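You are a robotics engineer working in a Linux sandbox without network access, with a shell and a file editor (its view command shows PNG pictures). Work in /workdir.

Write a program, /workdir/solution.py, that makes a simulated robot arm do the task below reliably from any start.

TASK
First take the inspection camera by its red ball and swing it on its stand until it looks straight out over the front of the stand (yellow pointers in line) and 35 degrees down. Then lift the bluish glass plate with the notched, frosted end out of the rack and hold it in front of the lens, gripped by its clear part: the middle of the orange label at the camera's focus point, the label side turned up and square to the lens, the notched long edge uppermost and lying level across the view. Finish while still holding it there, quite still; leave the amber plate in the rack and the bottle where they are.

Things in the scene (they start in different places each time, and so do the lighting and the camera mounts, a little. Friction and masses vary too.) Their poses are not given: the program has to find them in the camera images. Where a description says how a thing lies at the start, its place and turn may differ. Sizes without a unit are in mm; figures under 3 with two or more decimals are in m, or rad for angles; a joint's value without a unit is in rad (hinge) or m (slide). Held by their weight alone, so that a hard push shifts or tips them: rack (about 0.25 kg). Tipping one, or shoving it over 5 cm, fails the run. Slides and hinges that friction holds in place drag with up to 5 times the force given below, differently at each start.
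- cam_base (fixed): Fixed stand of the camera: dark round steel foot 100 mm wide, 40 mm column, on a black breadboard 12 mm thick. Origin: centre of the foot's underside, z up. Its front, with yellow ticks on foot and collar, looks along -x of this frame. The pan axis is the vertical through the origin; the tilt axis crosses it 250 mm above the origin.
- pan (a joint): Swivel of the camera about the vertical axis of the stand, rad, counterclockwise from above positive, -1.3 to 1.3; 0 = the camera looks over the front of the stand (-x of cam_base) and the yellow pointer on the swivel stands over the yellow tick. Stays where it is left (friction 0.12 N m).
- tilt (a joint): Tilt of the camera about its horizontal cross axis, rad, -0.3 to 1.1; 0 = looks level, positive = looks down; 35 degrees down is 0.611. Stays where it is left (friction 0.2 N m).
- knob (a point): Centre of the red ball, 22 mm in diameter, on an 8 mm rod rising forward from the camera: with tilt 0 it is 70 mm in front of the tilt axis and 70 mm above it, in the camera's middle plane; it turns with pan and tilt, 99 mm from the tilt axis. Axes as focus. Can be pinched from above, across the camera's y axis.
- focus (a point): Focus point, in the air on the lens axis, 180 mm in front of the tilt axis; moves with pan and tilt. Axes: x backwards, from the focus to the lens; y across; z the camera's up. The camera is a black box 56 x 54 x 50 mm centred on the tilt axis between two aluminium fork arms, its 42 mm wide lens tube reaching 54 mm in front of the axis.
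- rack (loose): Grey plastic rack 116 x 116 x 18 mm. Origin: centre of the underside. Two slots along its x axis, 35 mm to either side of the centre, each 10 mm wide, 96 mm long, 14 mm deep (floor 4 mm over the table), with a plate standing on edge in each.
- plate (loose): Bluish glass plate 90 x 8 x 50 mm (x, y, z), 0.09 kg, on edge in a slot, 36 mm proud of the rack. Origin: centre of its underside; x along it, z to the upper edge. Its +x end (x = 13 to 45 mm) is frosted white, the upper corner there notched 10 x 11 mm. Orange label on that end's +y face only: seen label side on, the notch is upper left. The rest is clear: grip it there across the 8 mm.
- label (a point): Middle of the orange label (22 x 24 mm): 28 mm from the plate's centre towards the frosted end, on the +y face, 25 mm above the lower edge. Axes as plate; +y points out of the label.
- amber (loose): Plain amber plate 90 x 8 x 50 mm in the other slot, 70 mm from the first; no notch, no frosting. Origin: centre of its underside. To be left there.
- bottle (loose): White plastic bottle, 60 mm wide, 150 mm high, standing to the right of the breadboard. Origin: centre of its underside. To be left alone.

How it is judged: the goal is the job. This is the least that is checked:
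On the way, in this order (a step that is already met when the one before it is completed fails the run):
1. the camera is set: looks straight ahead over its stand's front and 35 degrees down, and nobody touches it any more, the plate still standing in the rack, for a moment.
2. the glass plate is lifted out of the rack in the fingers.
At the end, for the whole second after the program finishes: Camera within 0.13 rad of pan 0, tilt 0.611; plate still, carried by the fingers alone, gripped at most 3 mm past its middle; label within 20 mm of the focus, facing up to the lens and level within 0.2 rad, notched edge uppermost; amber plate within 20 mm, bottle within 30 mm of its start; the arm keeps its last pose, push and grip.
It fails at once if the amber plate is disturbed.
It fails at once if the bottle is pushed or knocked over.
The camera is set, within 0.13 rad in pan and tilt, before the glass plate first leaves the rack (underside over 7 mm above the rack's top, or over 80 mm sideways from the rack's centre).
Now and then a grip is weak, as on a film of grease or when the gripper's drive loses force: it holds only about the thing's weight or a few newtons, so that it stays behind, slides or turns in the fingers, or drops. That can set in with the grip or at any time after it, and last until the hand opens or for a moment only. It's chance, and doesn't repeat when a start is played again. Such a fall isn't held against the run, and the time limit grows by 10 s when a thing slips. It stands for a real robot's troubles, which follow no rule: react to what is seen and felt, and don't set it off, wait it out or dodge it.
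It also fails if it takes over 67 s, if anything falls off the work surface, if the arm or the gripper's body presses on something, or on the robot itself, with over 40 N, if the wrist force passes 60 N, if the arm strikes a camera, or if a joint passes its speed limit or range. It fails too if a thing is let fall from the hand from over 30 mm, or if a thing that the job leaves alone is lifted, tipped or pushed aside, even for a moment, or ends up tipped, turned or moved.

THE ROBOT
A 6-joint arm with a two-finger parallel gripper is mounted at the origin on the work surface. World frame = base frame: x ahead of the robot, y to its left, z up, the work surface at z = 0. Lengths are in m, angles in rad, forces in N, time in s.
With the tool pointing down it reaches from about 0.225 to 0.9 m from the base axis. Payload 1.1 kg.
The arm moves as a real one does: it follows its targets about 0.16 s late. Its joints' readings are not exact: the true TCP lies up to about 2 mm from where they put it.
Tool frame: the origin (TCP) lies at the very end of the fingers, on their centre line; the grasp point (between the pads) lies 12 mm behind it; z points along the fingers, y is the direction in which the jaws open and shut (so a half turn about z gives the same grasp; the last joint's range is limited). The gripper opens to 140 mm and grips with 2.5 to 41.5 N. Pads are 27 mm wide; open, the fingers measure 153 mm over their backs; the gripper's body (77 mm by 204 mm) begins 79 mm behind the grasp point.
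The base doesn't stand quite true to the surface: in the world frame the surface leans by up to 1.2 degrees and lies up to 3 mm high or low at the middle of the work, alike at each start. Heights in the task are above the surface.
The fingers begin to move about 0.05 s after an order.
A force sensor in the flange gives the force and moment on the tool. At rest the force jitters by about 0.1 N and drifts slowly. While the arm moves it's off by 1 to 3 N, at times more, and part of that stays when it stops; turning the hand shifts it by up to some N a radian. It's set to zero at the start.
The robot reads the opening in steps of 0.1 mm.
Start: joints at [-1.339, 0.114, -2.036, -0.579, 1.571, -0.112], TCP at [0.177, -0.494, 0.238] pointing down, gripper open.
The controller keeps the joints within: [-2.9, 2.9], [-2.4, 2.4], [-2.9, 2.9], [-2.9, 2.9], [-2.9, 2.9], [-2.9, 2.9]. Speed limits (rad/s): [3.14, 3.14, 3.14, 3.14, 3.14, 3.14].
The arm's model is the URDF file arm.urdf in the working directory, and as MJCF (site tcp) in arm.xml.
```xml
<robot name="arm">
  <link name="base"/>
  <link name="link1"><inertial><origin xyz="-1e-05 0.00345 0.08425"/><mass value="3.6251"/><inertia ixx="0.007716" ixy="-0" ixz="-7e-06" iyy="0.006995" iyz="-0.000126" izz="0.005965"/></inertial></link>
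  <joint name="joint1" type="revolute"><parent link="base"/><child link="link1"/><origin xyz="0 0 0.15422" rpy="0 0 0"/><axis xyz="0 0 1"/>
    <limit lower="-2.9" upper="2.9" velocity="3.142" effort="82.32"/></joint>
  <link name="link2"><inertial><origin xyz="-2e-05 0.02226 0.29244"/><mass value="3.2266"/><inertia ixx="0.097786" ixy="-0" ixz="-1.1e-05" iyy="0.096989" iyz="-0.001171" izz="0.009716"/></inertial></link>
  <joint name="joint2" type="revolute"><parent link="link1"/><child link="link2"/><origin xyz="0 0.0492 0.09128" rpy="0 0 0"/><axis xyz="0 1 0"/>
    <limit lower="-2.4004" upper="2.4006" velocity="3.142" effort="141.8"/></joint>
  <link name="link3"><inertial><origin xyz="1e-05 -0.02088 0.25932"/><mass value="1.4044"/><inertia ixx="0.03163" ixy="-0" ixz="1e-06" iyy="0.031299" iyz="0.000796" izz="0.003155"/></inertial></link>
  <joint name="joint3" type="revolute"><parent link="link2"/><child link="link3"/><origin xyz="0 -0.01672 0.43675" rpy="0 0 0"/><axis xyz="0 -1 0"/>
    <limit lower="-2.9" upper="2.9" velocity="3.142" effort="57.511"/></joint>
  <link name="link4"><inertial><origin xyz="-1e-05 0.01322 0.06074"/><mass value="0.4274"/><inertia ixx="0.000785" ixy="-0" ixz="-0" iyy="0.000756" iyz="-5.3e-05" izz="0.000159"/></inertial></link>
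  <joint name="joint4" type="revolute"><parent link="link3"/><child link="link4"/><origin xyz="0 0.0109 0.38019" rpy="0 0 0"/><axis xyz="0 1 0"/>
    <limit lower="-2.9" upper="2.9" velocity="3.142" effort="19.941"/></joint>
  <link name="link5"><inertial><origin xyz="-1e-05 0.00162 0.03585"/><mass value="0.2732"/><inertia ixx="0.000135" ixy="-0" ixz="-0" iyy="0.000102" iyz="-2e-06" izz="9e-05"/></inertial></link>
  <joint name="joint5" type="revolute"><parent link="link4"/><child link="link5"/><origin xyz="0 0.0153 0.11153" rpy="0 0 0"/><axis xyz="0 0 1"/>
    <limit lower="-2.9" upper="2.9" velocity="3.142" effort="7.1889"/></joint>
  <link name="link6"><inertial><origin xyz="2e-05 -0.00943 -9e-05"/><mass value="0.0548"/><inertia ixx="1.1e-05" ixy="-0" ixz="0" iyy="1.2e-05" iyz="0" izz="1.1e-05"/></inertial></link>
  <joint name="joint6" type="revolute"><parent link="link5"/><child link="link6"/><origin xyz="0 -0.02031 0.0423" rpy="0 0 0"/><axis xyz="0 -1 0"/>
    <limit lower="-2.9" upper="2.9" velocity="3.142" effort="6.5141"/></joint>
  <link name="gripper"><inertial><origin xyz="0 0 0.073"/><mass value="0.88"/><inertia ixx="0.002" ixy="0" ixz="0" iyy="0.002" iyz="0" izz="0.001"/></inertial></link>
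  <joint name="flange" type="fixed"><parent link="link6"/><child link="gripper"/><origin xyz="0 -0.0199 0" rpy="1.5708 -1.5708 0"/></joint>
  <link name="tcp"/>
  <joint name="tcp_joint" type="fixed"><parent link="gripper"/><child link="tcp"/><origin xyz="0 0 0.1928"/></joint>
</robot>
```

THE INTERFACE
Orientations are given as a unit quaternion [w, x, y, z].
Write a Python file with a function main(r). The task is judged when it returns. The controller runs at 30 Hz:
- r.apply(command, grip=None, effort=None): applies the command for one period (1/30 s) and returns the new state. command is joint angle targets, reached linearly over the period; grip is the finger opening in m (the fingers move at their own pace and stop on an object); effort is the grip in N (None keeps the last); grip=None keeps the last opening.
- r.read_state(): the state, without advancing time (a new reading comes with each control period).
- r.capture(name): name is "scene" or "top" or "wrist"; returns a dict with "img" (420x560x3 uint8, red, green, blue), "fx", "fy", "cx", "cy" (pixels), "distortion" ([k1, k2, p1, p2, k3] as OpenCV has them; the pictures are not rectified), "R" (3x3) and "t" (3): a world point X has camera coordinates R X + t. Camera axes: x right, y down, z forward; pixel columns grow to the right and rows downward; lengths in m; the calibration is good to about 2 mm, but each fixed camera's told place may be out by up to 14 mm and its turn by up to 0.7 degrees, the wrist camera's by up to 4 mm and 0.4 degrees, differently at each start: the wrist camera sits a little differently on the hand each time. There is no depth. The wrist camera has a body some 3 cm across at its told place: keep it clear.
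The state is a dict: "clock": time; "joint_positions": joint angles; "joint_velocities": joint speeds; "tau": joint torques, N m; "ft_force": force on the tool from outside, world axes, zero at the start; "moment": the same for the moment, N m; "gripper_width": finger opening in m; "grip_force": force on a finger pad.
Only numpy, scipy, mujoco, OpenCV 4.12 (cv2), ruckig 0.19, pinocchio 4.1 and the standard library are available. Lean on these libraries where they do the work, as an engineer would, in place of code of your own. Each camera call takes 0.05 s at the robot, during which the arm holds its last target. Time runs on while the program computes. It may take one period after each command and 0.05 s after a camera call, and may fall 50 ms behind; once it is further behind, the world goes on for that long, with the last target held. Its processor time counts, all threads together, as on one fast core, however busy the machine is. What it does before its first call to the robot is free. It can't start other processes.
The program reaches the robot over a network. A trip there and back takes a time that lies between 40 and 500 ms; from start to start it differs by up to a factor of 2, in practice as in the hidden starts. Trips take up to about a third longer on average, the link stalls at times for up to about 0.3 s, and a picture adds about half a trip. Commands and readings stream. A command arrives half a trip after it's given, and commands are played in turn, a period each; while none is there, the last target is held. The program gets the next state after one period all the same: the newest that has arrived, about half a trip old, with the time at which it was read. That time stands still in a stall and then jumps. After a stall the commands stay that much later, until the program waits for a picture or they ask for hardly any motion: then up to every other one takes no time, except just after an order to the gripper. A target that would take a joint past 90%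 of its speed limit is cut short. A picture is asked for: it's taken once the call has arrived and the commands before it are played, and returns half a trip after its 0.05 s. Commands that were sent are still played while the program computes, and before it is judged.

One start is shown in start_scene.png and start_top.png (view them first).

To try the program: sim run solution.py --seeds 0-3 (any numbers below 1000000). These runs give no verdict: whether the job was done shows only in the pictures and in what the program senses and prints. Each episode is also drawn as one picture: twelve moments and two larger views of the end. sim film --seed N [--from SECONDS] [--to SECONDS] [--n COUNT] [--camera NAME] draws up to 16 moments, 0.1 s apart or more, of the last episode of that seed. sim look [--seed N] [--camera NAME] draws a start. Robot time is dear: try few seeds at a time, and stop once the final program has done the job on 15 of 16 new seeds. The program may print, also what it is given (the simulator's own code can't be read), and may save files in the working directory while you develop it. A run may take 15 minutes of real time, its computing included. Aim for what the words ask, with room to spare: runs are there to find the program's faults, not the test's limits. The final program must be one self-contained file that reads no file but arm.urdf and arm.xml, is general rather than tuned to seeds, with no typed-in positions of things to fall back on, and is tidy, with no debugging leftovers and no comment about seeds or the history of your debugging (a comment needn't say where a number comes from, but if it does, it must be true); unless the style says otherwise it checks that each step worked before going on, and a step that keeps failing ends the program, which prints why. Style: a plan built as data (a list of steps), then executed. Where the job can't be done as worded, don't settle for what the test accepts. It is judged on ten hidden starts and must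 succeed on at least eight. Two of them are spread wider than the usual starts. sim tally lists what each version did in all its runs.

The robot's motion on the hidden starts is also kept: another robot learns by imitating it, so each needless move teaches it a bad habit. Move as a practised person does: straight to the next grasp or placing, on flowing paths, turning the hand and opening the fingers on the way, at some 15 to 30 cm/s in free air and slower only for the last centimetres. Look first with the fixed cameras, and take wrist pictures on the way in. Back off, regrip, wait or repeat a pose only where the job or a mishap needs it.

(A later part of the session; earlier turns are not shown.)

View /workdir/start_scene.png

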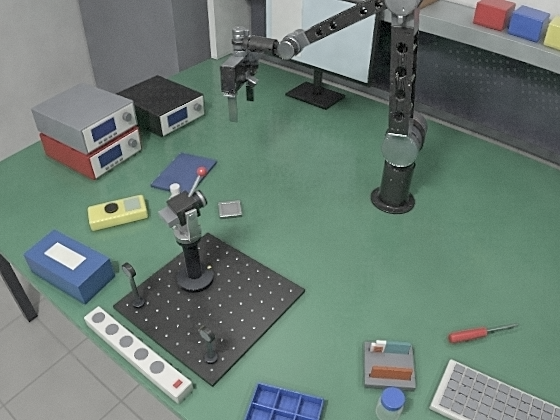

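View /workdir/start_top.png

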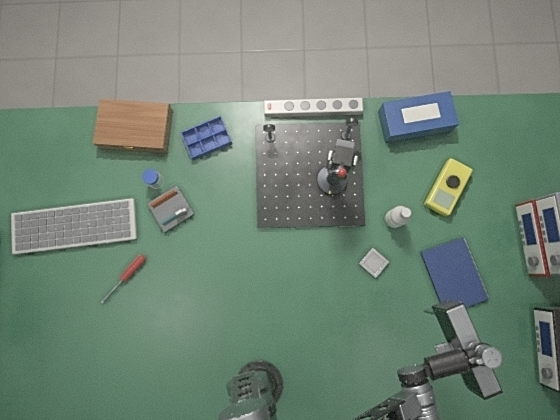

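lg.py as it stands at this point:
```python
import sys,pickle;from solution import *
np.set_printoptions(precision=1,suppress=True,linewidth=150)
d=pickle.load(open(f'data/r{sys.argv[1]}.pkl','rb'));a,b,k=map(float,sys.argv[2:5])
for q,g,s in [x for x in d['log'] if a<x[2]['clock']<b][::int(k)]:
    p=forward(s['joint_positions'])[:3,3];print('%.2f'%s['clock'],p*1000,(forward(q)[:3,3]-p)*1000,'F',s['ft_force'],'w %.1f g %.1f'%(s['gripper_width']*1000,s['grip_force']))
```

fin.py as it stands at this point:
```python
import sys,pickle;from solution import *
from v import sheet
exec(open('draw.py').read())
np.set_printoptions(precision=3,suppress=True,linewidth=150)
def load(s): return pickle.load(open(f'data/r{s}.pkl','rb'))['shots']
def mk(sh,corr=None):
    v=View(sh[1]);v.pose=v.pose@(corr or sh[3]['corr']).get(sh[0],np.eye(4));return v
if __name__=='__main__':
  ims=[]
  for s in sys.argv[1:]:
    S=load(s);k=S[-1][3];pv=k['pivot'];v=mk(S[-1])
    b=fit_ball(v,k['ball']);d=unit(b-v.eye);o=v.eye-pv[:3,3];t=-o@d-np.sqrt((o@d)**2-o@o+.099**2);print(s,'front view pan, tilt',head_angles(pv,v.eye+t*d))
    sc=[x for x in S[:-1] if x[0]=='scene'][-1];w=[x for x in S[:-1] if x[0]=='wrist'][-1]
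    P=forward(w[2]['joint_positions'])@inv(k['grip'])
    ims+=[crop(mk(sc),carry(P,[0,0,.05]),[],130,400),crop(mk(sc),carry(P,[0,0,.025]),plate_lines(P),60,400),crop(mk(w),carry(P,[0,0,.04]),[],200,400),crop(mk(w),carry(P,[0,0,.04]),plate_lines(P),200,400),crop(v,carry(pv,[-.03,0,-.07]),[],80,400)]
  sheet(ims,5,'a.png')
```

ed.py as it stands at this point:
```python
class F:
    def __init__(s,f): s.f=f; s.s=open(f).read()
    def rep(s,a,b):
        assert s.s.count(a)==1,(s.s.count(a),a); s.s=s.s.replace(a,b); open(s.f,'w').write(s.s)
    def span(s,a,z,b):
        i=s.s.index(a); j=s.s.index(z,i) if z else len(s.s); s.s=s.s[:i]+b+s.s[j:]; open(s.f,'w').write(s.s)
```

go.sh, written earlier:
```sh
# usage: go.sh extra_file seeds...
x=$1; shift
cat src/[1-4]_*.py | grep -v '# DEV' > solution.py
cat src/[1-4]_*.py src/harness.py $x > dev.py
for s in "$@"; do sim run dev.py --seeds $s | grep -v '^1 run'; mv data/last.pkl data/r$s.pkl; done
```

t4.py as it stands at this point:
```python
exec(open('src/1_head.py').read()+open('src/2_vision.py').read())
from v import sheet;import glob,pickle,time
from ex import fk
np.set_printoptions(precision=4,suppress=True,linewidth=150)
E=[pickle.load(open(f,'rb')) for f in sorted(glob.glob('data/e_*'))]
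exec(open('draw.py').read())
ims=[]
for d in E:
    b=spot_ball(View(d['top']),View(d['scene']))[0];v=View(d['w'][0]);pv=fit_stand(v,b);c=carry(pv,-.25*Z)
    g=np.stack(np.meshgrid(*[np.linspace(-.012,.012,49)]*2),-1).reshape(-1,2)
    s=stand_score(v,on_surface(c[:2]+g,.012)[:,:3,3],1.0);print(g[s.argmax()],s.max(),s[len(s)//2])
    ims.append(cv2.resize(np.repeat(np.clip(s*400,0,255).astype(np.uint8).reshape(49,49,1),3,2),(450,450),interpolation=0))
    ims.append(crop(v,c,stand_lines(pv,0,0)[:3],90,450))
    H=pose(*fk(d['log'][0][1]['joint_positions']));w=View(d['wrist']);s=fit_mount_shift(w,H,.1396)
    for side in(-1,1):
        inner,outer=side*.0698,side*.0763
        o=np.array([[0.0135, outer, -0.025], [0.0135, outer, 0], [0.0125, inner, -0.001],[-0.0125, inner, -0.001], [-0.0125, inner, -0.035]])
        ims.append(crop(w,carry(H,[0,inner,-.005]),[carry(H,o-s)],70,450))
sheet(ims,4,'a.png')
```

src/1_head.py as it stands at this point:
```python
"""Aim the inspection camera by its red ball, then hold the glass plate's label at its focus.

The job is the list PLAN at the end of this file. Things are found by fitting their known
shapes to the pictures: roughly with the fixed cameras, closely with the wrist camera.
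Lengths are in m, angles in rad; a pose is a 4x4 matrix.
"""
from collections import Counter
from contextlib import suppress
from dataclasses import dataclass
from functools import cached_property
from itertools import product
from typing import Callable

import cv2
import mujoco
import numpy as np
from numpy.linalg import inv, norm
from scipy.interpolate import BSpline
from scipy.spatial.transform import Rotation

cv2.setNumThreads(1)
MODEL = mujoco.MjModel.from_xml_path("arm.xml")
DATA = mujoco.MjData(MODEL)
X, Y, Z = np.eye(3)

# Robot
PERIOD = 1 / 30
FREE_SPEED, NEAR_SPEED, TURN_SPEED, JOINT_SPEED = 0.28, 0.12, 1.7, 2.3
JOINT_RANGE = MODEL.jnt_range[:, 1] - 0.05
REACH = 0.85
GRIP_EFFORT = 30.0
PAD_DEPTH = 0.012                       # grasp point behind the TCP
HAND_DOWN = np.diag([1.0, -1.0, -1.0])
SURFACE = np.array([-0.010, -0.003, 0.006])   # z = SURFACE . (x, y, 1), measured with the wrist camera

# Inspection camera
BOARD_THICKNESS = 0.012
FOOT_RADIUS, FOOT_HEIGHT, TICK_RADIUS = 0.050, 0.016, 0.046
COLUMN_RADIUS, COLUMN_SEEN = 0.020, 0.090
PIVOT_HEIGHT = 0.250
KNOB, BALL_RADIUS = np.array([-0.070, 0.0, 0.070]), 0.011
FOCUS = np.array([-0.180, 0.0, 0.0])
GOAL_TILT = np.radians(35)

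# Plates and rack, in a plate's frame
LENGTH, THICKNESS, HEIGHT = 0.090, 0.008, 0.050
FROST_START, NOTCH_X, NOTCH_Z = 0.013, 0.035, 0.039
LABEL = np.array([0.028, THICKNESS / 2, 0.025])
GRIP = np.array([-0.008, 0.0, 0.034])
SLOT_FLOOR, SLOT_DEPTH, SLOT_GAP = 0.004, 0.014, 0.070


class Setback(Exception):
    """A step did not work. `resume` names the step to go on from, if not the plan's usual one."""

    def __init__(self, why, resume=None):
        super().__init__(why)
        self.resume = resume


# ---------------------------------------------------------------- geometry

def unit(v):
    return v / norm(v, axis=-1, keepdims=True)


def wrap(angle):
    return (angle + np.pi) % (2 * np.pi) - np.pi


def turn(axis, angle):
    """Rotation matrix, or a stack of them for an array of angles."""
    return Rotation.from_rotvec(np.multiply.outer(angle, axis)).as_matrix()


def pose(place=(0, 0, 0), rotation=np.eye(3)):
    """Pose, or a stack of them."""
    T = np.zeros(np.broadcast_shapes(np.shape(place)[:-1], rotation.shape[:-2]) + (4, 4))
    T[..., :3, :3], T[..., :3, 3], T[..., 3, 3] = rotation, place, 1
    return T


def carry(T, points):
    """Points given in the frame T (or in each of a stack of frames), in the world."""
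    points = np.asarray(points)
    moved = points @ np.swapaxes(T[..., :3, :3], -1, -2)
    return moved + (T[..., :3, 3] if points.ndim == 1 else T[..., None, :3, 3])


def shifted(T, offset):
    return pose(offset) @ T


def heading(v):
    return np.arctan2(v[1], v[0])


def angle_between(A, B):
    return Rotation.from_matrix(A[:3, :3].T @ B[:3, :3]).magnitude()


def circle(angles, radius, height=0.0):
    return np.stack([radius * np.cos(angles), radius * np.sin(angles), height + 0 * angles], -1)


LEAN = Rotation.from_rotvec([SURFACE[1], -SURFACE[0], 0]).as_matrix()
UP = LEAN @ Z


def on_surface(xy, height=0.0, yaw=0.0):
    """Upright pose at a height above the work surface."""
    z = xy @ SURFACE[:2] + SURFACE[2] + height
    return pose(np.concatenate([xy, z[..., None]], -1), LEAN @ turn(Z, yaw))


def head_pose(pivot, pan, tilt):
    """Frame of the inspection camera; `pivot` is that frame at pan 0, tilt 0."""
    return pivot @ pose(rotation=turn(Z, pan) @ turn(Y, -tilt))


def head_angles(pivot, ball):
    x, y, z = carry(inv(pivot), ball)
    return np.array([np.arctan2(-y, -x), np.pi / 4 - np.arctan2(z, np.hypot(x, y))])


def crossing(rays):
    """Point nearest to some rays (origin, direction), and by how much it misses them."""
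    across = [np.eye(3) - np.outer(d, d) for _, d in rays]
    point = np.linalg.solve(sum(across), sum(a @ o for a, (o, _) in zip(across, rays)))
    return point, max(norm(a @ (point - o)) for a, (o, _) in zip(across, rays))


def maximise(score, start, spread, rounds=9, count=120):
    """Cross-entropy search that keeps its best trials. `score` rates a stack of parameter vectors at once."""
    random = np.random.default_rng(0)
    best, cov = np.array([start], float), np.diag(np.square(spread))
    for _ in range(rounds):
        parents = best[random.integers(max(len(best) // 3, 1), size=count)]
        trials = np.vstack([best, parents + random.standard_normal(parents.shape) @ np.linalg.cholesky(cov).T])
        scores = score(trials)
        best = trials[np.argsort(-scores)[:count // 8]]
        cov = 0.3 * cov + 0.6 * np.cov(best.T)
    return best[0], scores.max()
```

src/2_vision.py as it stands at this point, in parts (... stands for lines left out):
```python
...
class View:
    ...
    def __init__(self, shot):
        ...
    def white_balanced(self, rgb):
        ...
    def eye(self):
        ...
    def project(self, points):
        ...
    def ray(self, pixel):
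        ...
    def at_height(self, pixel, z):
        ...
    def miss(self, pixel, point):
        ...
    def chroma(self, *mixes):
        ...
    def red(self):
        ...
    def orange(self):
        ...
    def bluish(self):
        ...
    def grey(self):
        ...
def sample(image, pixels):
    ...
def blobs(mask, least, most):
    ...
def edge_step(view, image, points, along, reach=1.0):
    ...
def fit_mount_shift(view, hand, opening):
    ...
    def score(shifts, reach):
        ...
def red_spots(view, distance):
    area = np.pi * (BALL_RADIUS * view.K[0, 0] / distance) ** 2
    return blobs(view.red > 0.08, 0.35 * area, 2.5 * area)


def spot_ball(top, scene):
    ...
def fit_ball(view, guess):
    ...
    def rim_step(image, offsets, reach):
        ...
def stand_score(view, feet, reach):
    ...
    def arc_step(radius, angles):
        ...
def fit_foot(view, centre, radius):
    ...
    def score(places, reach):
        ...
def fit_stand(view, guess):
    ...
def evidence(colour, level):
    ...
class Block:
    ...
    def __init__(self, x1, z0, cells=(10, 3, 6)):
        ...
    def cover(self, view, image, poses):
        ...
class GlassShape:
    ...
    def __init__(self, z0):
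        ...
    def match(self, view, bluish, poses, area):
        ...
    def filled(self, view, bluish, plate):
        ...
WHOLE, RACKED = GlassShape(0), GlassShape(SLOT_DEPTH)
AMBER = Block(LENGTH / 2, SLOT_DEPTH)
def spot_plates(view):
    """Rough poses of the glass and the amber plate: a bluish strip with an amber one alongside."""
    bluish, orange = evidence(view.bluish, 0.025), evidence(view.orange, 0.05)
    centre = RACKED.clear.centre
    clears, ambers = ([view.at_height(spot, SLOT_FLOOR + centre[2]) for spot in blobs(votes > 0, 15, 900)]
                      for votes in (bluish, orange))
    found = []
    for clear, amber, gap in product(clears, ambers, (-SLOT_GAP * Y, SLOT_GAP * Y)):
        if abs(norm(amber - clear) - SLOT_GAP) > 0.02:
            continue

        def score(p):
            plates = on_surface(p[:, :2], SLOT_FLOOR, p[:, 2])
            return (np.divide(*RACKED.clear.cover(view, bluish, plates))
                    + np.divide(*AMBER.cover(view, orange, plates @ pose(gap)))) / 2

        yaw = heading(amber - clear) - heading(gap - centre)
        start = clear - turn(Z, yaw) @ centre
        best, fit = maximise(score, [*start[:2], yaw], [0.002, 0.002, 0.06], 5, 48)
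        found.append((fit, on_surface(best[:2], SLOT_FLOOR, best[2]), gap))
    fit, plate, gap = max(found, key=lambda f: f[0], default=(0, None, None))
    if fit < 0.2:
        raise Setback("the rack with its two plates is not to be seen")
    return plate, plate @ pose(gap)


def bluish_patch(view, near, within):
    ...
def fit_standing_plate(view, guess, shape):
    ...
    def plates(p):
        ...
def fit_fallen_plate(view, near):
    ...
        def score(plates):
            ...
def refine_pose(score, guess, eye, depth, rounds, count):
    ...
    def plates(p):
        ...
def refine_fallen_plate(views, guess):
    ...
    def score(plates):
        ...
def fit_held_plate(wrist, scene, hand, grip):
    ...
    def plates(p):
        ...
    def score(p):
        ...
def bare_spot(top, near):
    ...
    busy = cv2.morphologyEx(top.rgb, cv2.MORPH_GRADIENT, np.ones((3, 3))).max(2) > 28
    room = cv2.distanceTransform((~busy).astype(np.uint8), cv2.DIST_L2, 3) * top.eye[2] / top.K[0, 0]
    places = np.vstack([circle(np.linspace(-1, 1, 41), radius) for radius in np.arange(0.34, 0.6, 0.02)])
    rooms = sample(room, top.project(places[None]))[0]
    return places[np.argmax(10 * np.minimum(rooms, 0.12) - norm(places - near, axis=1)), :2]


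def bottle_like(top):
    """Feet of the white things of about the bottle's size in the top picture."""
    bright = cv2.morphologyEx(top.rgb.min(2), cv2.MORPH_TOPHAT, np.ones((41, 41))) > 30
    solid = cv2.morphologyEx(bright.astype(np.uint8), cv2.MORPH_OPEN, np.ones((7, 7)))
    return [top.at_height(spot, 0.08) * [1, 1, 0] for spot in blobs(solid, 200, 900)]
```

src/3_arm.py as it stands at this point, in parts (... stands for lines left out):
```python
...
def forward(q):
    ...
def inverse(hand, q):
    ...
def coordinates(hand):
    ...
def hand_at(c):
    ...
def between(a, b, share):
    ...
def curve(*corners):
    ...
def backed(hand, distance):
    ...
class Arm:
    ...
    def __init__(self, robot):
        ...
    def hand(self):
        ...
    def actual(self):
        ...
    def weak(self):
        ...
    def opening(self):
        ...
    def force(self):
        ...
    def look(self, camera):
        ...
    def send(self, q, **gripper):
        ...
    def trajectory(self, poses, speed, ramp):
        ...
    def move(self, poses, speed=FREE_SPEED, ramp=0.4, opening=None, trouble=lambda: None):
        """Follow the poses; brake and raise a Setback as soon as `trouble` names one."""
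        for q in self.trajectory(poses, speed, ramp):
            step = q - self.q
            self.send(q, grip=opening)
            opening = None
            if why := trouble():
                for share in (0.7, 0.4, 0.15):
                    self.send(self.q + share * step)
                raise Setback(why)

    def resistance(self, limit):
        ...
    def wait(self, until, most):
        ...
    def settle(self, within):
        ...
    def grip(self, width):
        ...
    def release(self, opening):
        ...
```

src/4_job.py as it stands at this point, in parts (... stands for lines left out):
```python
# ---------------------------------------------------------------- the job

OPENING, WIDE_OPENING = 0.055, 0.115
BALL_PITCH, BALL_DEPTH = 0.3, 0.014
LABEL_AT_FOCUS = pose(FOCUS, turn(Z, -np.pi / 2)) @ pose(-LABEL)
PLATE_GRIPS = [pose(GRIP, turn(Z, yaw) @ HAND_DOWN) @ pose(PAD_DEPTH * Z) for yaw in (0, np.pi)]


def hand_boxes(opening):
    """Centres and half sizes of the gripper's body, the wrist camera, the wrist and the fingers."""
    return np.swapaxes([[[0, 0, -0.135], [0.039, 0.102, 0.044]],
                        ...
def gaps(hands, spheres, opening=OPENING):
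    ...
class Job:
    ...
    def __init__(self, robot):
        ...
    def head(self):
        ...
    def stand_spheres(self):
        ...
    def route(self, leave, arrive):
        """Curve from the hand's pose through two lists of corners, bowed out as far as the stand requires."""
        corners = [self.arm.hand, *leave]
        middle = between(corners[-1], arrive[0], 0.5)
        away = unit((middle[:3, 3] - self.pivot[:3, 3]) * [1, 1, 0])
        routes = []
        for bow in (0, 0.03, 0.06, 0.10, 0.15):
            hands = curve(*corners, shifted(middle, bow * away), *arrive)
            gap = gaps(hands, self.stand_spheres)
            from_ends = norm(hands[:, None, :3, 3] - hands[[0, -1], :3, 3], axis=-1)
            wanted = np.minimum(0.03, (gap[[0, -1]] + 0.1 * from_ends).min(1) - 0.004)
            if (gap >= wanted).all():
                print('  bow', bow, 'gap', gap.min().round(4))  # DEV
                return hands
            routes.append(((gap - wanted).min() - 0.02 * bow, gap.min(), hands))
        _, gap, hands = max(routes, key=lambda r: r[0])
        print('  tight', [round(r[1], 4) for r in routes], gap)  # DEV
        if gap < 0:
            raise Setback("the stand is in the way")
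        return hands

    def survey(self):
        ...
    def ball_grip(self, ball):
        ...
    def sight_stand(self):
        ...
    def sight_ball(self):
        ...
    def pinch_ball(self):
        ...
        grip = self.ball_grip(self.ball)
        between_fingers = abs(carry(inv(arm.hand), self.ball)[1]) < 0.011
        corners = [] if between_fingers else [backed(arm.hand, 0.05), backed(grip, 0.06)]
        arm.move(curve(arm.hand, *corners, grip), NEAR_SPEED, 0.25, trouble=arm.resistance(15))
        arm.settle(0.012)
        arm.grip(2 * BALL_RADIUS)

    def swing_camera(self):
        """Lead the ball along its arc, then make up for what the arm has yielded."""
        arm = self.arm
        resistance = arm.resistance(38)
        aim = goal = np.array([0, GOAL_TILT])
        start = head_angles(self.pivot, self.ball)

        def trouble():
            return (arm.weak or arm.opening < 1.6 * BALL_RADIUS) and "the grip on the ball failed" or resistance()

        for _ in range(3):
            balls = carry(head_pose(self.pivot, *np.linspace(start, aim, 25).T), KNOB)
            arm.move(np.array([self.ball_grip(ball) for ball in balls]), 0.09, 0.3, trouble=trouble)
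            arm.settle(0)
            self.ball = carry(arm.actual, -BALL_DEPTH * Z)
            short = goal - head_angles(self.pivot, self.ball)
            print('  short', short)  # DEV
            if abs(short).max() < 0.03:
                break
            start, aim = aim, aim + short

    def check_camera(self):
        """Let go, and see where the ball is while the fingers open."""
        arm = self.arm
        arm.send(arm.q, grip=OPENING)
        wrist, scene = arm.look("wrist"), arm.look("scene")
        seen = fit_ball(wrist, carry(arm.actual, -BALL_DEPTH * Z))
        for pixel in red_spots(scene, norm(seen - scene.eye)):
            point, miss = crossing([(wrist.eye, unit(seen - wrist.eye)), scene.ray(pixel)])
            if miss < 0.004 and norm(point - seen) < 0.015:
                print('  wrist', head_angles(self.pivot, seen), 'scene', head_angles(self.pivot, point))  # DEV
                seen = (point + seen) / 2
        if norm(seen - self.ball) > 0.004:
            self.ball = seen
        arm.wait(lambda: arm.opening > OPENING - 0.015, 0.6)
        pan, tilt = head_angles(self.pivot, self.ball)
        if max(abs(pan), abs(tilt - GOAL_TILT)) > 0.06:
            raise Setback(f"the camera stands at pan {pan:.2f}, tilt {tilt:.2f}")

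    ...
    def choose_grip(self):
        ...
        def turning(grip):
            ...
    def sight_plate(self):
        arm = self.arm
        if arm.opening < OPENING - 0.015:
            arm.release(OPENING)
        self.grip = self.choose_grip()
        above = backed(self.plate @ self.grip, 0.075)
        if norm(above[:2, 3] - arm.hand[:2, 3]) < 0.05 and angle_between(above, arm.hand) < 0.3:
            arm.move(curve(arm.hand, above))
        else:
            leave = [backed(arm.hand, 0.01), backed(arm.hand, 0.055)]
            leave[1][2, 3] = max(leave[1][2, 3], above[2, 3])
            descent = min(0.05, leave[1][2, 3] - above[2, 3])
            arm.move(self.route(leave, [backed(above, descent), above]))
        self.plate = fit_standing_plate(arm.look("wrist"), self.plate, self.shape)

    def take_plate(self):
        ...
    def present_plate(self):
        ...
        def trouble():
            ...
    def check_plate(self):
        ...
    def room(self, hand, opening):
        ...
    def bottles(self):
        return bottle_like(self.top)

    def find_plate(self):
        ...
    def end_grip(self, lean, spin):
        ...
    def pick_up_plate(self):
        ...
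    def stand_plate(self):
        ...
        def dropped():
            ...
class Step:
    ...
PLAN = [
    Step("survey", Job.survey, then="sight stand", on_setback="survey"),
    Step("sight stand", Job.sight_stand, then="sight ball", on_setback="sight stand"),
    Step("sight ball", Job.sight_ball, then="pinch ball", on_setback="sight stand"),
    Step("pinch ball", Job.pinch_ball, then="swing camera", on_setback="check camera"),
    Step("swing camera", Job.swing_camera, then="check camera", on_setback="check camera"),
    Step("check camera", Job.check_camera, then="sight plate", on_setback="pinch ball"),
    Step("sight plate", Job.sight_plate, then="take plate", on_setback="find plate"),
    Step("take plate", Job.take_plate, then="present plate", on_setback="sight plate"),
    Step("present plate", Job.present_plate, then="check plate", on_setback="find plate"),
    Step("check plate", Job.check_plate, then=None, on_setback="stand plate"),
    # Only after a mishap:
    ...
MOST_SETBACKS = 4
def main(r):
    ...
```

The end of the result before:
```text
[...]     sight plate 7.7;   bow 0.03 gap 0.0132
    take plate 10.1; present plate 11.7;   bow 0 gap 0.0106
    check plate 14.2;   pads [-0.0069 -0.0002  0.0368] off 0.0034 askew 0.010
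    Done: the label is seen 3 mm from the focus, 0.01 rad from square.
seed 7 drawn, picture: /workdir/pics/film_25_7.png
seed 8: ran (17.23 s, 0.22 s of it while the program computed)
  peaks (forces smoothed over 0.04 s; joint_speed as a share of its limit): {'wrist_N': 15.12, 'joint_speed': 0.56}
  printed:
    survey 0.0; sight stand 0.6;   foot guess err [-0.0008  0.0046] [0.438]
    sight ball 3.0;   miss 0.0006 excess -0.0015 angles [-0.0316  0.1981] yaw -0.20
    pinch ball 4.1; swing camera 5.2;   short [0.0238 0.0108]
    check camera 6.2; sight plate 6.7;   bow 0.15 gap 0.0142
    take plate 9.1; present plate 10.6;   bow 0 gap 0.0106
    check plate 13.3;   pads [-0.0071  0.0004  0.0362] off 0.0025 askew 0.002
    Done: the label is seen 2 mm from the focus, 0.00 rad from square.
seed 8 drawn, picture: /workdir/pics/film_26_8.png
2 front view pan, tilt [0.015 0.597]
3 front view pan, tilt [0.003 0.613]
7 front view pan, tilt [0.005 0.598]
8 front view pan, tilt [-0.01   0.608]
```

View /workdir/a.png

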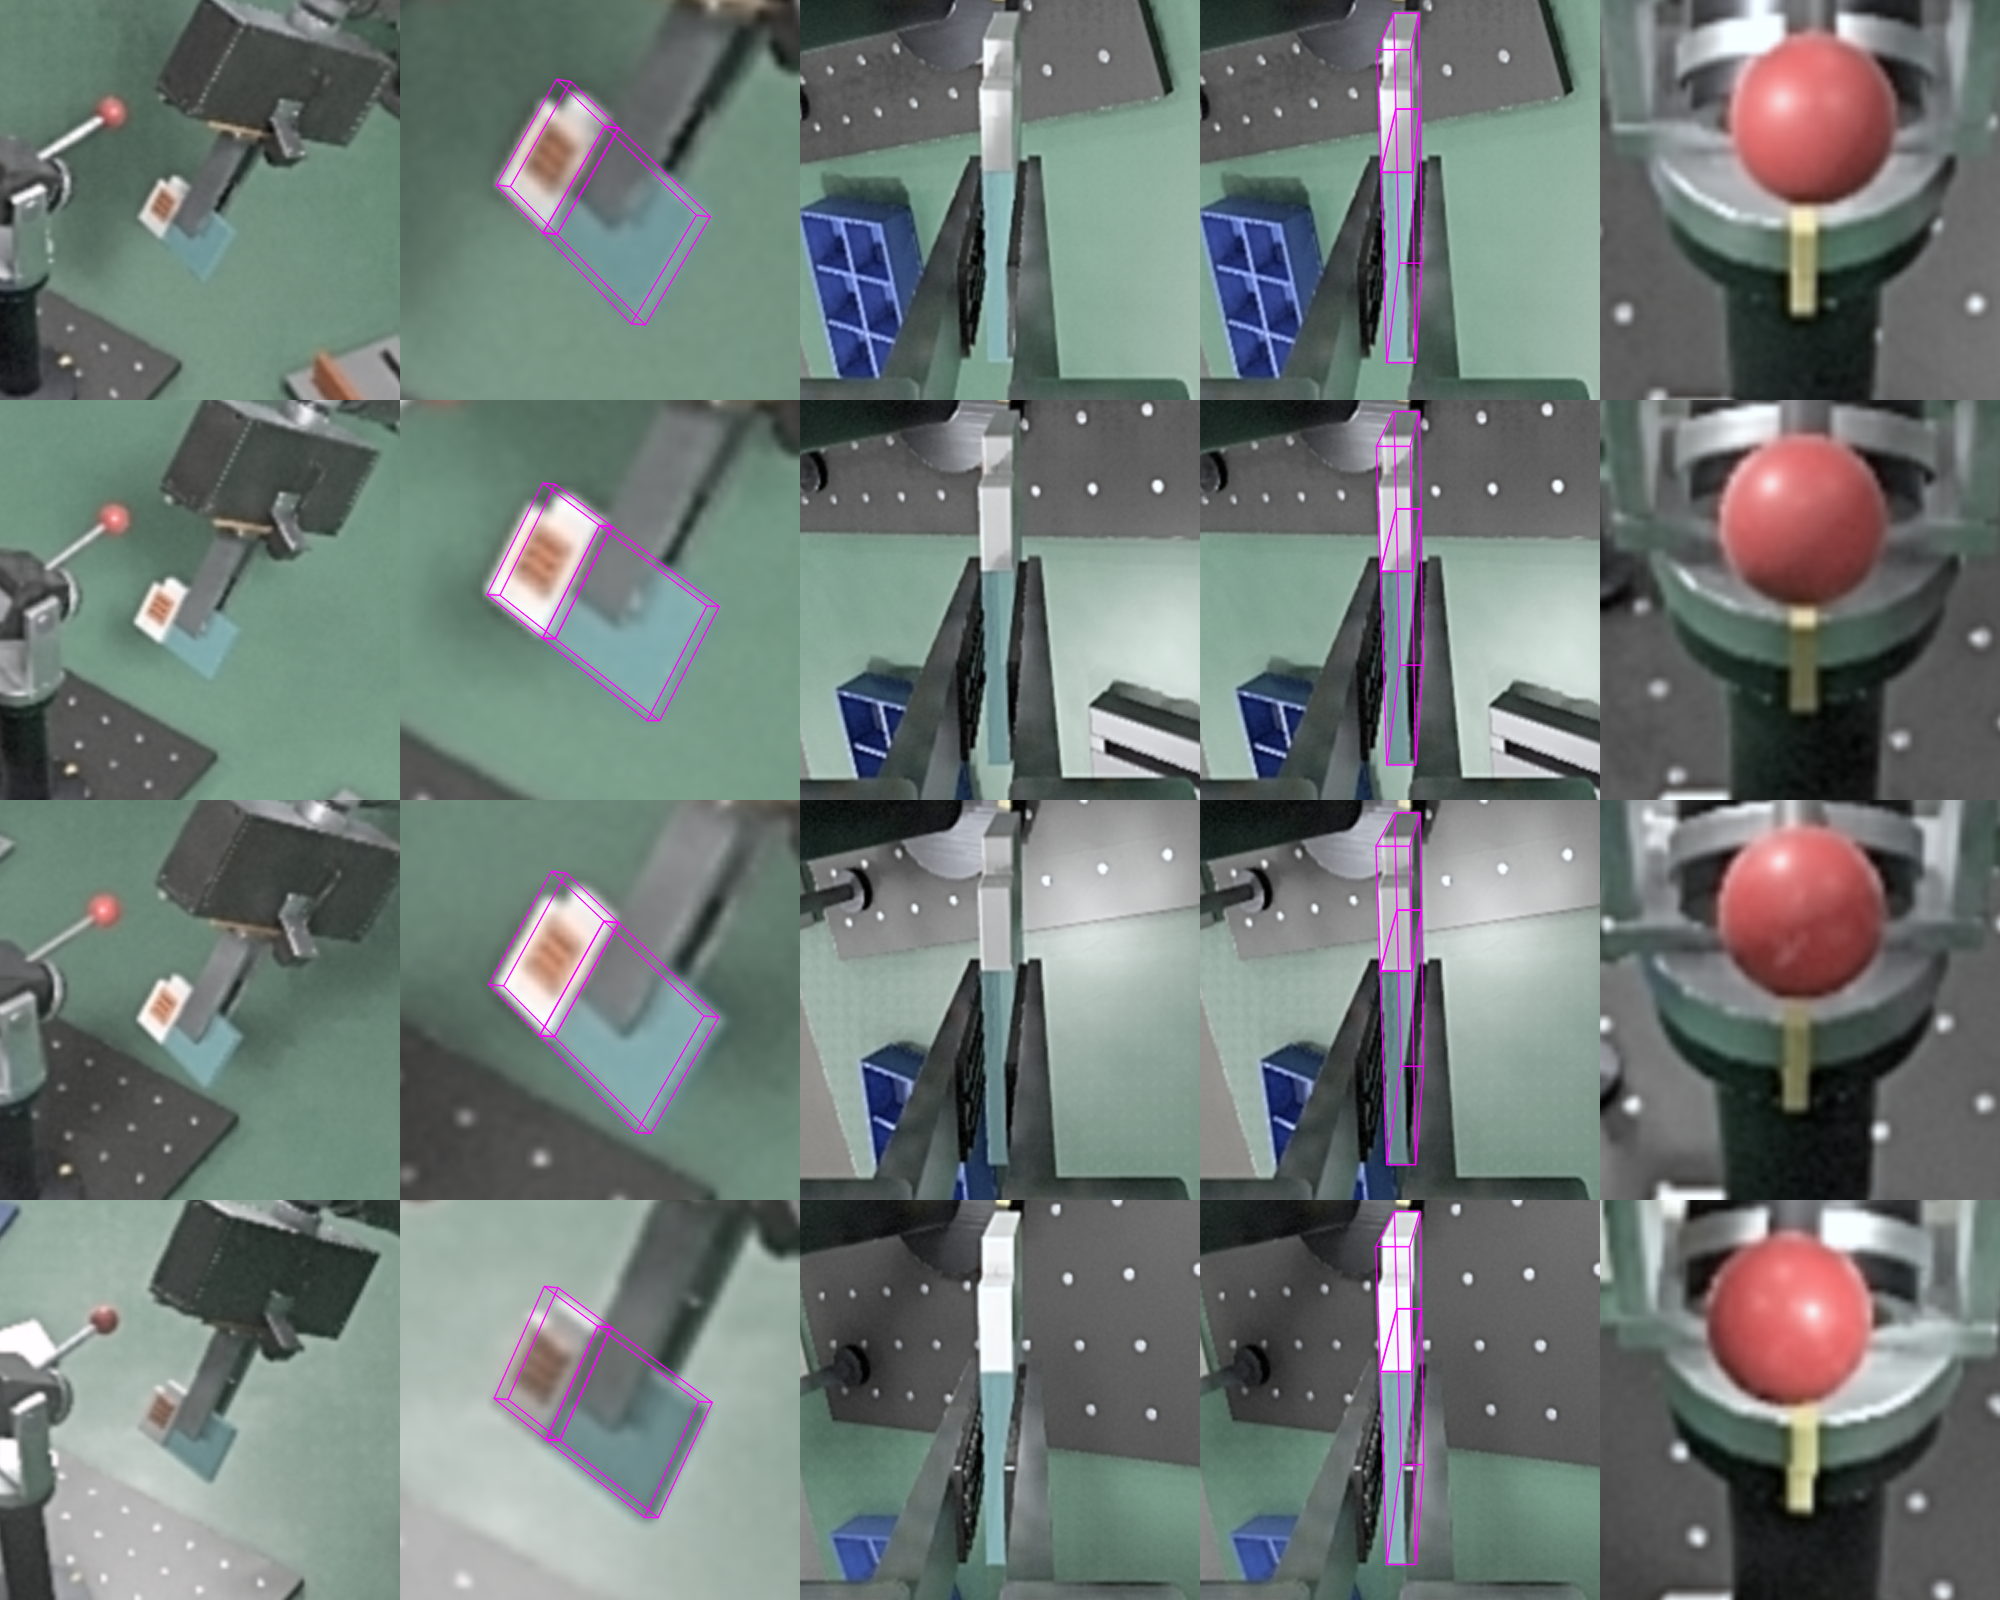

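```bash
cd /workdir; python lg.py 2 4.7 6.9 3; echo; python lg.py 2 10.0 11.3 3; cat > t6.py <<'E'
from fin import *
for i in range(12):
    d=pickle.load(open(f'data/s{i}.pkl','rb'));t,s=View(d['top']),View(d['scene']);b,_=spot_ball(t,s);o=[]
    for v in(t,s):
        u=min(red_spots(v,1.1),key=lambda p:norm(p-v.project(b)));p=cv2.getRectSubPix(v.red,(17,17),tuple(u));o+=[p.max(),(p>.08).sum(),(p>.05).sum()]
    P,A=spot_plates(t);f=fit_foot(s,b,.13)
    g=np.mgrid[-.13:.13:.004,-.13:.13:.004].reshape(2,-1).T+b[:2];sc=stand_score(s,on_surface(g,.012)[:,:3,3],2.)
    print(i,np.array(o),'foot',np.array([sc.max(),sc[norm(g-f,axis=1)>.02].max()]),'blu',cv2.getRectSubPix(t.bluish,(5,5),tuple(t.project(carry(P,RACKED.clear.centre)))).max().round(3),bare_spot(t,np.array([.5,-.15,0])),np.array(bottle_like(t))[:,:2].ravel())
E
python t6.py
```

```text
4.72 [ 543.9 -105.1  309. ] [ 0.7  0.  -0.5] F [-0.5  2.7  0.6] w 53.4 g 0.0
4.83 [ 544.4 -105.1  309.1] [ 0.1  0.  -0.5] F [-0.6  3.2  0.3] w 36.5 g 0.0
4.92 [ 544.6 -105.   309.2] [-0.1 -0.  -0.7] F [-2.8  3.2  2.5] w 20.8 g 30.0
5.03 [ 544.6 -105.   309.2] [-1.2  1.2 -2. ] F [-2.9  3.2  2.4] w 20.8 g 30.0
5.12 [ 544.6 -105.   309.2] [-4.5  5.5 -6.3] F [-3.6  3.3  3.3] w 20.8 g 30.0
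5.22 [ 544.6 -104.7  309.1] [ -8.2  10.9 -11.8] F [-8.   3.3  9.5] w 20.8 g 30.0
5.33 [ 544.1 -101.7  309. ] [-10.6  14.2 -17.6] F [-4.4  4.2 14.1] w 20.8 g 30.0
5.42 [541.8 -97.2 306.6] [-10.3  16.2 -21. ] F [-10.5   4.6  18.4] w 20.8 g 30.0
5.53 [538.2 -91.6 301.5] [ -7.9  17.2 -21.9] F [-17.9   3.   22.6] w 20.8 g 30.0
5.62 [535.4 -86.5 296.4] [ -5.3  18.7 -22.8] F [-19.7   1.9  22.8] w 20.8 g 30.0
5.72 [532.8 -80.  289.5] [ -2.2  17.8 -21. ] F [-24.1   2.6  23.4] w 20.8 g 30.0
5.83 [530.9 -72.  280.8] [ -0.   12.  -14.3] F [-22.5   4.6  18.8] w 20.8 g 30.0
5.93 [530.5 -65.5 274. ] [ 0.4  5.6 -7.6] F [-19.1   3.5  14.8] w 20.8 g 30.0
6.03 [530.7 -61.7 270.2] [ 0.2  1.8 -3.9] F [-16.6   5.1  14.3] w 20.8 g 30.0
6.12 [530.9 -60.5 269.1] [ 0.   0.6 -2.8] F [-15.9   4.6  13.9] w 20.8 g 30.0
6.22 [531.  -60.2 268.9] [-0.1  0.3 -2.6] F [-15.8   4.8  14. ] w 20.8 g 30.0
6.33 [531.  -60.1 268.9] [-0.1  0.2 -2.6] F [-15.2   4.3  13.5] w 20.8 g 30.0
6.77 [530.9 -59.8 266.1] [-0.4  0.   1.7] F [-0.1  2.   0.3] w 54.8 g 0.0
6.88 [530.9 -59.7 266.1] [-3.   1.5 10.8] F [-0.3  1.8  0.8] w 55.0 g 0.0

10.03 [411.  175.1  27.8] [-0.3 -0.1 -0.6] F [-3.2  3.9  0.1] w 20.7 g 0.0
10.12 [410.9 175.2  27.6] [-0.2 -0.1 -0.4] F [-3.4  2.9  1.3] w 7.9 g 30.0
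10.22 [410.9 175.2  27.6] [-0.2 -0.1  1.3] F [-3.7  3.   1.9] w 7.9 g 30.0
10.32 [410.9 175.2  27.5] [ 0.1 -0.   9. ] F [-2.7  3.4 -0. ] w 8.0 g 7.4
10.43 [410.9 175.2  27.4] [ 0.3  0.  13.5] F [-2.6  3.2  0.3] w 8.0 g 4.2
10.53 [410.2 175.   27.9] [0.9 0.2 9.9] F [-3.   3.5 -1.4] w 8.0 g 4.1
10.63 [409.4 174.8  33.2] [ 1.4  0.3 -4. ] F [-3.1  3.7 -1.9] w 8.0 g 4.1
10.73 [410.8 175.2  39. ] [ -0.2  -0.2 -11.8] F [-3.2  3.8 -0.4] w 8.0 g 4.1
10.83 [411.4 175.5  38.4] [ -0.8  -0.5 -11.2] F [-4.5  3.   0.9] w 8.0 g 4.1
10.93 [411.8 175.6  33. ] [-1.1 -0.5 -5.8] F [-2.7  2.7  0.5] w 8.0 g 4.1
11.03 [411.  175.3  28.3] [-0.4 -0.2 -1.1] F [-2.7  2.9  0.7] w 8.0 g 4.1
11.12 [410.8 175.2  27.2] [-0.2 -0.2 -0. ] F [-2.4  3.3  0.9] w 8.0 g 4.1
11.23 [410.7 175.2  27.2] [-0.  -0.1 -0. ] F [-3.1  3.6  0.3] w 15.3 g 0.0
0 [  0.233 102.    124.      0.19   45.     61.   ] foot [0.777 0.426] blu 0.059 [ 0.376 -0.137] [ 0.895 -0.074  0.864 -0.55   0.82   0.225  0.813 -0.375  0.806  0.011  0.743 -0.625  0.575  0.143  0.537  0.045  0.431 -0.39   0.18  -0.628  0.042
 -0.869  0.037  0.004 -0.048 -0.078 -0.061  0.025]
1 [  0.228  96.    114.      0.235  47.     58.   ] foot [0.868 0.462] blu 0.038 [ 0.36  -0.174] [ 0.951  0.185  0.952  0.652  0.952  0.806  0.844 -0.522  0.792 -0.356  0.768  0.062  0.762  0.281  0.71  -0.579  0.651 -0.622  0.564 -0.573  0.504
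 -0.463  0.468 -0.541  0.427  0.228  0.366 -0.837  0.349 -0.34   0.186 -0.603  0.141 -0.527  0.045 -0.668  0.037 -0.842  0.022  0.012  0.014 -0.544
 -0.077  0.049]
2 [  0.21   97.    122.      0.179  45.     60.   ] foot [0.786 0.458] blu 0.039 [ 0.387 -0.164] [ 0.874 -0.549  0.823 -0.376  0.796  0.225  0.725  0.329  0.743 -0.604  0.62   0.551  0.591 -0.469  0.54   0.785  0.565 -0.927  0.454  0.158  0.436
  0.497  0.403  0.372  0.399 -0.432  0.387 -0.864  0.19  -0.637  0.147 -0.563  0.062 -0.701  0.054 -0.868  0.026 -0.572 -0.017 -0.478 -0.066  0.013]
3 [  0.228 105.    129.      0.188  47.     64.   ] foot [0.75  0.425] blu 0.051 [ 0.368 -0.156] [ 0.864 -0.561  0.808 -0.39   0.776  0.196  0.691 -0.109  0.493  0.67   0.5    0.748  0.521  0.641  0.505 -0.492  0.489 -0.596  0.41  -0.407  0.392
 -0.489  0.376 -0.881  0.173 -0.646  0.2   -0.891  0.045 -0.71   0.042 -0.888  0.013 -0.588 -0.035 -0.48  -0.097  0.011 -0.088 -0.521]
4 [  0.224  97.    113.      0.167  35.     46.   ] foot [0.898 0.545] blu 0.06 [ 0.36  -0.174] [ 0.87  -0.077  0.866 -0.259  0.84  -0.543  0.794 -0.375  0.789  0.033  0.714 -0.596  0.572  0.236  0.483 -0.488  0.463 -0.558  0.339 -0.334  0.333
 -0.859  0.189 -0.606  0.137 -0.909  0.13  -0.549  0.039 -0.674  0.028 -0.86  -0.021 -0.48  -0.071  0.028 -0.06  -0.429 -0.062 -0.896]
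5 [  0.227  95.    112.      0.204  45.     61.   ] foot [0.845 0.519] blu 0.066 [ 0.368 -0.156] [ 1.238  0.317  1.237  0.104  1.235 -0.129  1.235 -0.312  0.883 -0.077  0.851 -0.548  0.791 -0.376  0.578  0.125  0.516  0.422  0.498  0.682  0.495
 -0.443  0.366 -0.858  0.385  0.434  0.325 -0.344  0.173 -0.63   0.044 -0.693  0.065 -0.58   0.036 -0.86  -0.069 -0.08  -0.076  0.025]
6 [ 0.204 46.    57.     0.22  43.    63.   ] foot [0.847 0.47 ] blu 0.061 [ 0.368 -0.156] [ 0.861 -0.553  0.803  0.025  0.789 -0.388  0.665 -0.658  0.572  0.201  0.579 -0.608  0.506 -0.438  0.361 -0.34   0.351 -0.88   0.183 -0.628  0.117
 -0.577  0.034 -0.7    0.04  -0.884  0.004 -0.578 -0.055 -0.484 -0.063  0.002]
7 [ 0.263 72.    97.     0.2   70.    90.   ] foot [0.687 0.362] blu 0.08 [ 0.378 -0.183] [ 0.864 -0.549  0.787  0.246  0.799 -0.37   0.815  0.163  0.613 -0.474  0.503  0.27   0.551 -0.935  0.411  0.414  0.38  -0.867  0.383 -0.927  0.368
 -0.419  0.276 -0.533  0.187 -0.632  0.207 -0.875  0.176 -0.918  0.102 -0.576  0.05  -0.875  0.03  -0.01  -0.036 -0.702 -0.068  0.02 ]
8 [  0.239  93.    111.      0.146  30.     44.   ] foot [0.817 0.56 ] blu 0.069 [ 0.376 -0.137] [ 0.932 -0.982  0.859 -0.56   0.729  0.243  0.726 -0.599  0.68  -0.06   0.617  0.198  0.546  0.405  0.489 -0.388  0.409 -0.412  0.373 -0.876  0.264
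 -0.545  0.041 -0.882 -0.084 -0.014]
9 [  0.2    85.    106.      0.185  51.     67.   ] foot [0.837 0.484] blu 0.075 [ 0.382 -0.118] [ 0.903 -0.098  0.871 -0.545  0.835  0.232  0.808 -0.372  0.798  0.026  0.701 -0.271  0.587 -0.464  0.482 -0.575  0.503  0.567  0.385 -0.859  0.393
 -0.353  0.391  0.453  0.397 -0.459  0.193 -0.622  0.063 -0.684  0.052 -0.862  0.08  -0.555  0.033 -0.564  0.046  0.008 -0.053 -0.079 -0.054  0.039]
10 [  0.219  86.    106.      0.178  46.     64.   ] foot [0.831 0.448] blu 0.054 [ 0.382 -0.118] [ 0.886 -0.07   0.852 -0.545  0.787  0.24   0.784  0.026  0.66  -0.643  0.626 -0.137  0.606 -0.449  0.572 -0.592  0.495  0.764  0.518  0.205  0.542
 -0.912  0.497  0.325  0.372 -0.856  0.397 -0.918  0.341 -0.325  0.178 -0.616  0.037 -0.682  0.038 -0.861 -0.107  0.04  -0.097 -0.49 ]
11 [  0.213  83.    105.      0.209  40.     51.   ] foot [0.943 0.573] blu 0.044 [ 0.369 -0.201] [ 1.134 -0.606  0.869 -0.072  0.869 -0.219  0.866 -0.316  0.797 -0.369  0.818  0.045  0.7   -0.587  0.394  0.179  0.33  -0.434  0.258 -0.533  0.179
 -0.624  0.129 -0.556  0.03  -0.878 -0.035 -0.493 -0.069 -0.445 -0.088  0.01 ]
```

```bash
cd /workdir; python - <<'E'
from ed import F
F('src/1_head.py').rep('-0.003, 0.006]','-0.003, 0.0045]')
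f=F('src/2_vision.py')
f.rep('view.red > 0.08, 0.35 * area','view.red > 0.07, 0.25 * area')
f.rep('bluish, orange = evidence(view.bluish, 0.025)','bluish, orange = evidence(view.bluish, 0.02)')
f.span('def bottle_like',None,'''def bottle_like(top, stand):
    """Places to the right of the stand where the top picture shows something white of the bottle's size."""
    feet = (stand + np.mgrid[-0.35:0.15:0.015, -0.45:-0.08:0.015, :1].reshape(3, -1).T) * [1, 1, 0]
    angles = np.linspace(0, 2 * np.pi, 12, endpoint=False)
    inner, outer = (sample(top.rgb.min(2), top.project(feet[:, None] + circle(angles, radius, 0.08)))
                    for radius in (0.015, 0.065))
    return feet[np.percentile(inner, 25, axis=1) > np.percentile(outer, 85, axis=1) + 25]


''')
f=F('src/3_arm.py')
f.span('    def move(','            self.send(q, grip=opening)','''    def move(self, poses, speed=FREE_SPEED, ramp=0.4, opening=None, trouble=lambda: None, offset=None):
        """Follow the poses, displaced by `offset()` if given; brake and raise a Setback when `trouble()` names one."""
        for q in self.trajectory(poses, speed, ramp):
            if offset:
                q = inverse(shifted(forward(q), offset()), q)
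            step = q - self.q
''')
f=F('src/4_job.py')
f.span('    def swing_camera','    def check_camera','''    def swing_camera(self):
        """Lead the ball along its arc, giving way along the rod, and make up for what the arm has yielded."""
        arm = self.arm
        pivot, unloaded, resistance = self.pivot, arm.force, arm.resistance(38)
        aim = goal = np.array([0, GOAL_TILT])
        start = head_angles(pivot, self.ball)

        def trouble():
            return (arm.weak or arm.opening < 1.6 * BALL_RADIUS) and "the grip on the ball failed" or resistance()

        def give_way():
            rod = unit(carry(arm.actual, -BALL_DEPTH * Z) - pivot[:3, 3])
            push = (arm.force - unloaded) @ rod
            self.pivot = shifted(self.pivot, GIVE * PERIOD * (push - np.clip(push, -3, 3)) * rod)
            return self.pivot[:3, 3] - pivot[:3, 3]

        for _ in range(3):
            balls = carry(head_pose(pivot, *np.linspace(start, aim, 25).T), KNOB)
            hands = np.array([self.ball_grip(ball) for ball in balls])
            arm.move(hands, 0.08, 0.3, trouble=trouble, offset=give_way)
            arm.settle(0)
            pivot, self.ball = self.pivot, carry(arm.actual, -BALL_DEPTH * Z)
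            short = goal - head_angles(pivot, self.ball)
            print('  short', short, arm.force - unloaded)  # DEV
            if abs(short).max() < 0.03:
                break
            start, aim = aim, aim + short

''')
f.rep('LABEL_AT_FOCUS = ','GIVE = 1.5e-4       # m/s for each newton along the ball\'s rod\nLABEL_AT_FOCUS = ')
f.rep('''backed(arm.hand, 0.01), backed(arm.hand, 0.055)]''','''backed(arm.hand, 0.015), backed(arm.hand, 0.07)]''')
f.rep('bottle_like(self.top)','bottle_like(self.top, self.pivot[:3, 3])')
f.rep('(gap[[0, -1]] + 0.1 * from_ends)','(gap[[0, -1]] + 0.2 * np.maximum(from_ends - 0.06, 0))')
F('t6.py').rep("np.array(bottle_like(t))[:,:2].ravel()","np.unique((bottle_like(t,np.r_[f,0])[:,:2]*20).round()/20,axis=0).ravel()")
E
cat > h_drop.py <<'E'
AFTER=False
def HOOK(s,q,grip,effort):
    j=JOBS[0]
    if j.grip is not None and not hasattr(s,'t') and .006<j.arm.opening<.01:
        d=norm(forward(q)[:3,3]-(j.head@LABEL_AT_FOCUS@j.grip)[:3,3])
        if d<(0.005,0.12,0.25)[int(j.foot[0]*1e5)%3]: s.t=0; print('INJECT drop',round(d,2))
    if hasattr(s,'t'):
        s.t+=1
        if s.t==1: return .012,effort
        if s.t==8: return 0.,effort
    return grip,effort
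E
bash go.sh h_drop.py 4 9 10; python t6.py | cut -d']' -f4-
```

```text
seed 4: ran (21.87 s, 0.46 s of it while the program computed)
  peaks (forces smoothed over 0.04 s; joint_speed as a share of its limit): {'wrist_N': 23.63, 'joint_speed': 0.66}
  printed:
    survey 0.0; sight stand 0.6;   foot guess err [-0.0048 -0.0031] [0.6004]
    sight ball 2.7;   miss 0.0001 excess -0.0002 angles [-0.5824 -0.0444] yaw -0.25
    pinch ball 4.2; swing camera 5.3;   short [0.019  0.0578] [-4.7198  4.9892 13.461 ]
      short [-0.0022 -0.004 ] [-4.9379  4.9578 12.3034]
    check camera 7.6;   wrist [0.0013 0.6208] scene [0.0037 0.6096]
    sight plate 8.0;   bow 0 gap 0.0149
    take plate 10.4; present plate 11.8;   bow 0 gap 0.0106
    INJECT drop 0.12
    present plate: the plate slipped out
    find plate 14.2;   bow 0 gap 0.0187
      fallen [0.5467 0.0133 0.0133] [ 0.1027 -0.9945  0.0228]
    pick up plate 16.4;   rooms [-0.0312 -0.0169 -0.0312  0.015  -0.0312 -0.0256 -0.0312 -0.0209]
      tight [np.float64(0.0131), np.float64(0.0147), np.float64(0.0162), np.float64(0.018), np.float64(0.0196)] 0.019620813321467735
      refined [0.547  0.0133 0.0131] [ 0.0597 -0.9975  0.0375]
    stand plate 20.4; stand plate: there is no room to set the plate down
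    stand plate 20.4; stand plate: there is no room to set the plate down
    stand plate 20.4; stand plate: there is no room to set the plate down
    stand plate 20.4; stand plate: there is no room to set the plate down
    Giving up: 'stand plate' failed 4 times.
seed 4 drawn, picture: /workdir/pics/film_27_4.png
seed 9: ran (23.62 s, 0.77 s of it while the program computed)
  peaks (forces smoothed over 0.04 s; joint_speed as a share of its limit): {'wrist_N': 15.45, 'joint_speed': 0.47}
  printed:
    survey 0.0; sight stand 0.7;   foot guess err [0.0094 0.0022] [0.5128]
    sight ball 2.7;   miss 0.0003 excess 0.0027 angles [0.3735 0.2689] yaw -0.03
    pinch ball 4.0; swing camera 5.2;   short [-0.0452  0.0369] [-4.4935 -6.5441  8.2742]
      short [0.0015 0.0004] [-4.5633 -6.1156  7.6085]
    check camera 7.3;   wrist [-0.0028  0.6383] scene [0.0056 0.6177]
    sight plate 7.9;   bow 0 gap 0.0122
    take plate 10.8; present plate 12.4;   bow 0 gap 0.0106
    INJECT drop 0.0
    check plate 15.7; check plate: the plate slipped out
    find plate 16.2;   bow 0 gap 0.0095
      fallen [ 0.5003 -0.186   0.0154] [ 0.0061 -0.9981  0.0618]
    pick up plate 18.6;   rooms [-0.045  -0.045  -0.0388 -0.0303 -0.045  -0.045  -0.0388 -0.0303]
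    pick up plate: there is no room for the hand where the plate lies
    find plate 18.6;   bow 0 gap 0.0529
      fallen [ 0.5001 -0.1858  0.0161] [ 0.0048 -0.9983  0.0589]
    pick up plate 19.8;   rooms [-0.045  -0.045  -0.039  -0.0303 -0.045  -0.045  -0.039  -0.0303]
    pick up plate: there is no room for the hand where the plate lies
    find plate 19.8;   bow 0 gap 0.0529
      fallen [ 0.5002 -0.1858  0.016 ] [-0.0061 -0.9983  0.0583]
    pick up plate 20.9;   rooms [-0.045  -0.045  -0.0382 -0.0308 -0.045  -0.045  -0.0382 -0.0308]
    pick up plate: there is no room for the hand where the plate lies
    find plate 20.9;   bow 0 gap 0.0529
      fallen [ 0.5001 -0.1857  0.016 ] [-0.0193 -0.9981  0.0578]
    pick up plate 22.1;   rooms [-0.045  -0.045  -0.038  -0.0311 -0.045  -0.045  -0.038  -0.0311]
    pick up plate: there is no room for the hand where the plate lies
    Giving up: 'pick up plate' failed 4 times.
seed 9 drawn, picture: /workdir/pics/film_28_9.png
seed 10: stopped at 18.49 s: the force at the wrist passed 60 N (18.49 s, 0.33 s of it while the program computed)
  peaks (forces smoothed over 0.04 s; joint_speed as a share of its limit): {'wrist_N': 60.41, 'joint_speed': 0.62}
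  printed:
    survey 0.0; sight stand 0.5;   foot guess err [-0.0015  0.0012] [0.6078]
    sight ball 2.9;   miss 0.0003 excess 0.0009 angles [ 0.0369 -0.0749] yaw -0.36
    pinch ball 4.0; swing camera 5.1;   short [-0.0193  0.0537] [-11.2496   1.1804  15.1969]
      short [-0.001  -0.0009] [-9.1356  0.3182 13.0086]
    check camera 7.2;   wrist [0.0001 0.579 ] scene [0.0037 0.5646]
    sight plate 7.6;   bow 0 gap 0.0145
    take plate 9.7; present plate 11.1;   bow 0 gap 0.0106
    INJECT drop 0.11
    present plate: the plate slipped out
    find plate 12.8;   bow 0 gap 0.0167
      fallen [0.5379 0.0639 0.0002] [ 0.091  -0.9958  0.0068]
    pick up plate 14.9;   rooms [-0.0215 -0.0075 -0.0255  0.015  -0.0215 -0.019  -0.0255 -0.0034]
      bow 0.03 gap 0.0299
      refined [0.5388 0.0641 0.0021] [ 0.0476 -0.9988  0.0102]
    pick up plate: the hand met too much resistance
    find plate 18.4; 
seed 10 drawn, picture: /workdir/pics/film_29_10.png
 [ 0.4  -0.4   0.4  -0.35  0.45 -0.4   0.45 -0.35  0.5  -0.45  0.55 -0.6   0.55 -0.45  0.6  -0.6 ]
 [ 0.35 -0.35  0.5  -0.5   0.5  -0.45  0.55 -0.6   0.55 -0.55  0.6  -0.55]
 [ 0.4  -0.45  0.4  -0.4   0.6  -0.5   0.6  -0.45]
 [ 0.4  -0.4   0.45 -0.4   0.5  -0.5   0.5  -0.45]
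 [ 0.35 -0.35  0.35 -0.3   0.5  -0.5   0.5  -0.45  0.55 -0.6 ]
 [ 0.3  -0.35  0.3  -0.3   0.35 -0.35  0.35 -0.3   0.5  -0.45  0.55 -0.6   0.6  -0.6 ]
 [ 0.5  -0.45  0.55 -0.6   0.6  -0.6 ]
 [ 0.35 -0.45  0.35 -0.4   0.4  -0.45  0.4  -0.4   0.6  -0.5   0.6  -0.45]
 [ 0.4  -0.4   0.45 -0.4   0.5  -0.5   0.5  -0.45  0.55 -0.6   0.6  -0.6 ]
 [ 0.35 -0.35  0.4  -0.4   0.4  -0.35  0.55 -0.6   0.55 -0.45  0.6  -0.6   0.6  -0.5   0.6  -0.45]
 [ 0.3  -0.35  0.3  -0.3   0.35 -0.35  0.35 -0.3   0.55 -0.55  0.6  -0.45  0.6  -0.4 ]
 [ 0.3  -0.45  0.3  -0.4   0.35 -0.45  0.35 -0.4   0.5  -0.5   0.5  -0.45  0.55 -0.6 ]
mv: cannot stat 'data/last.pkl': No such file or directory
```

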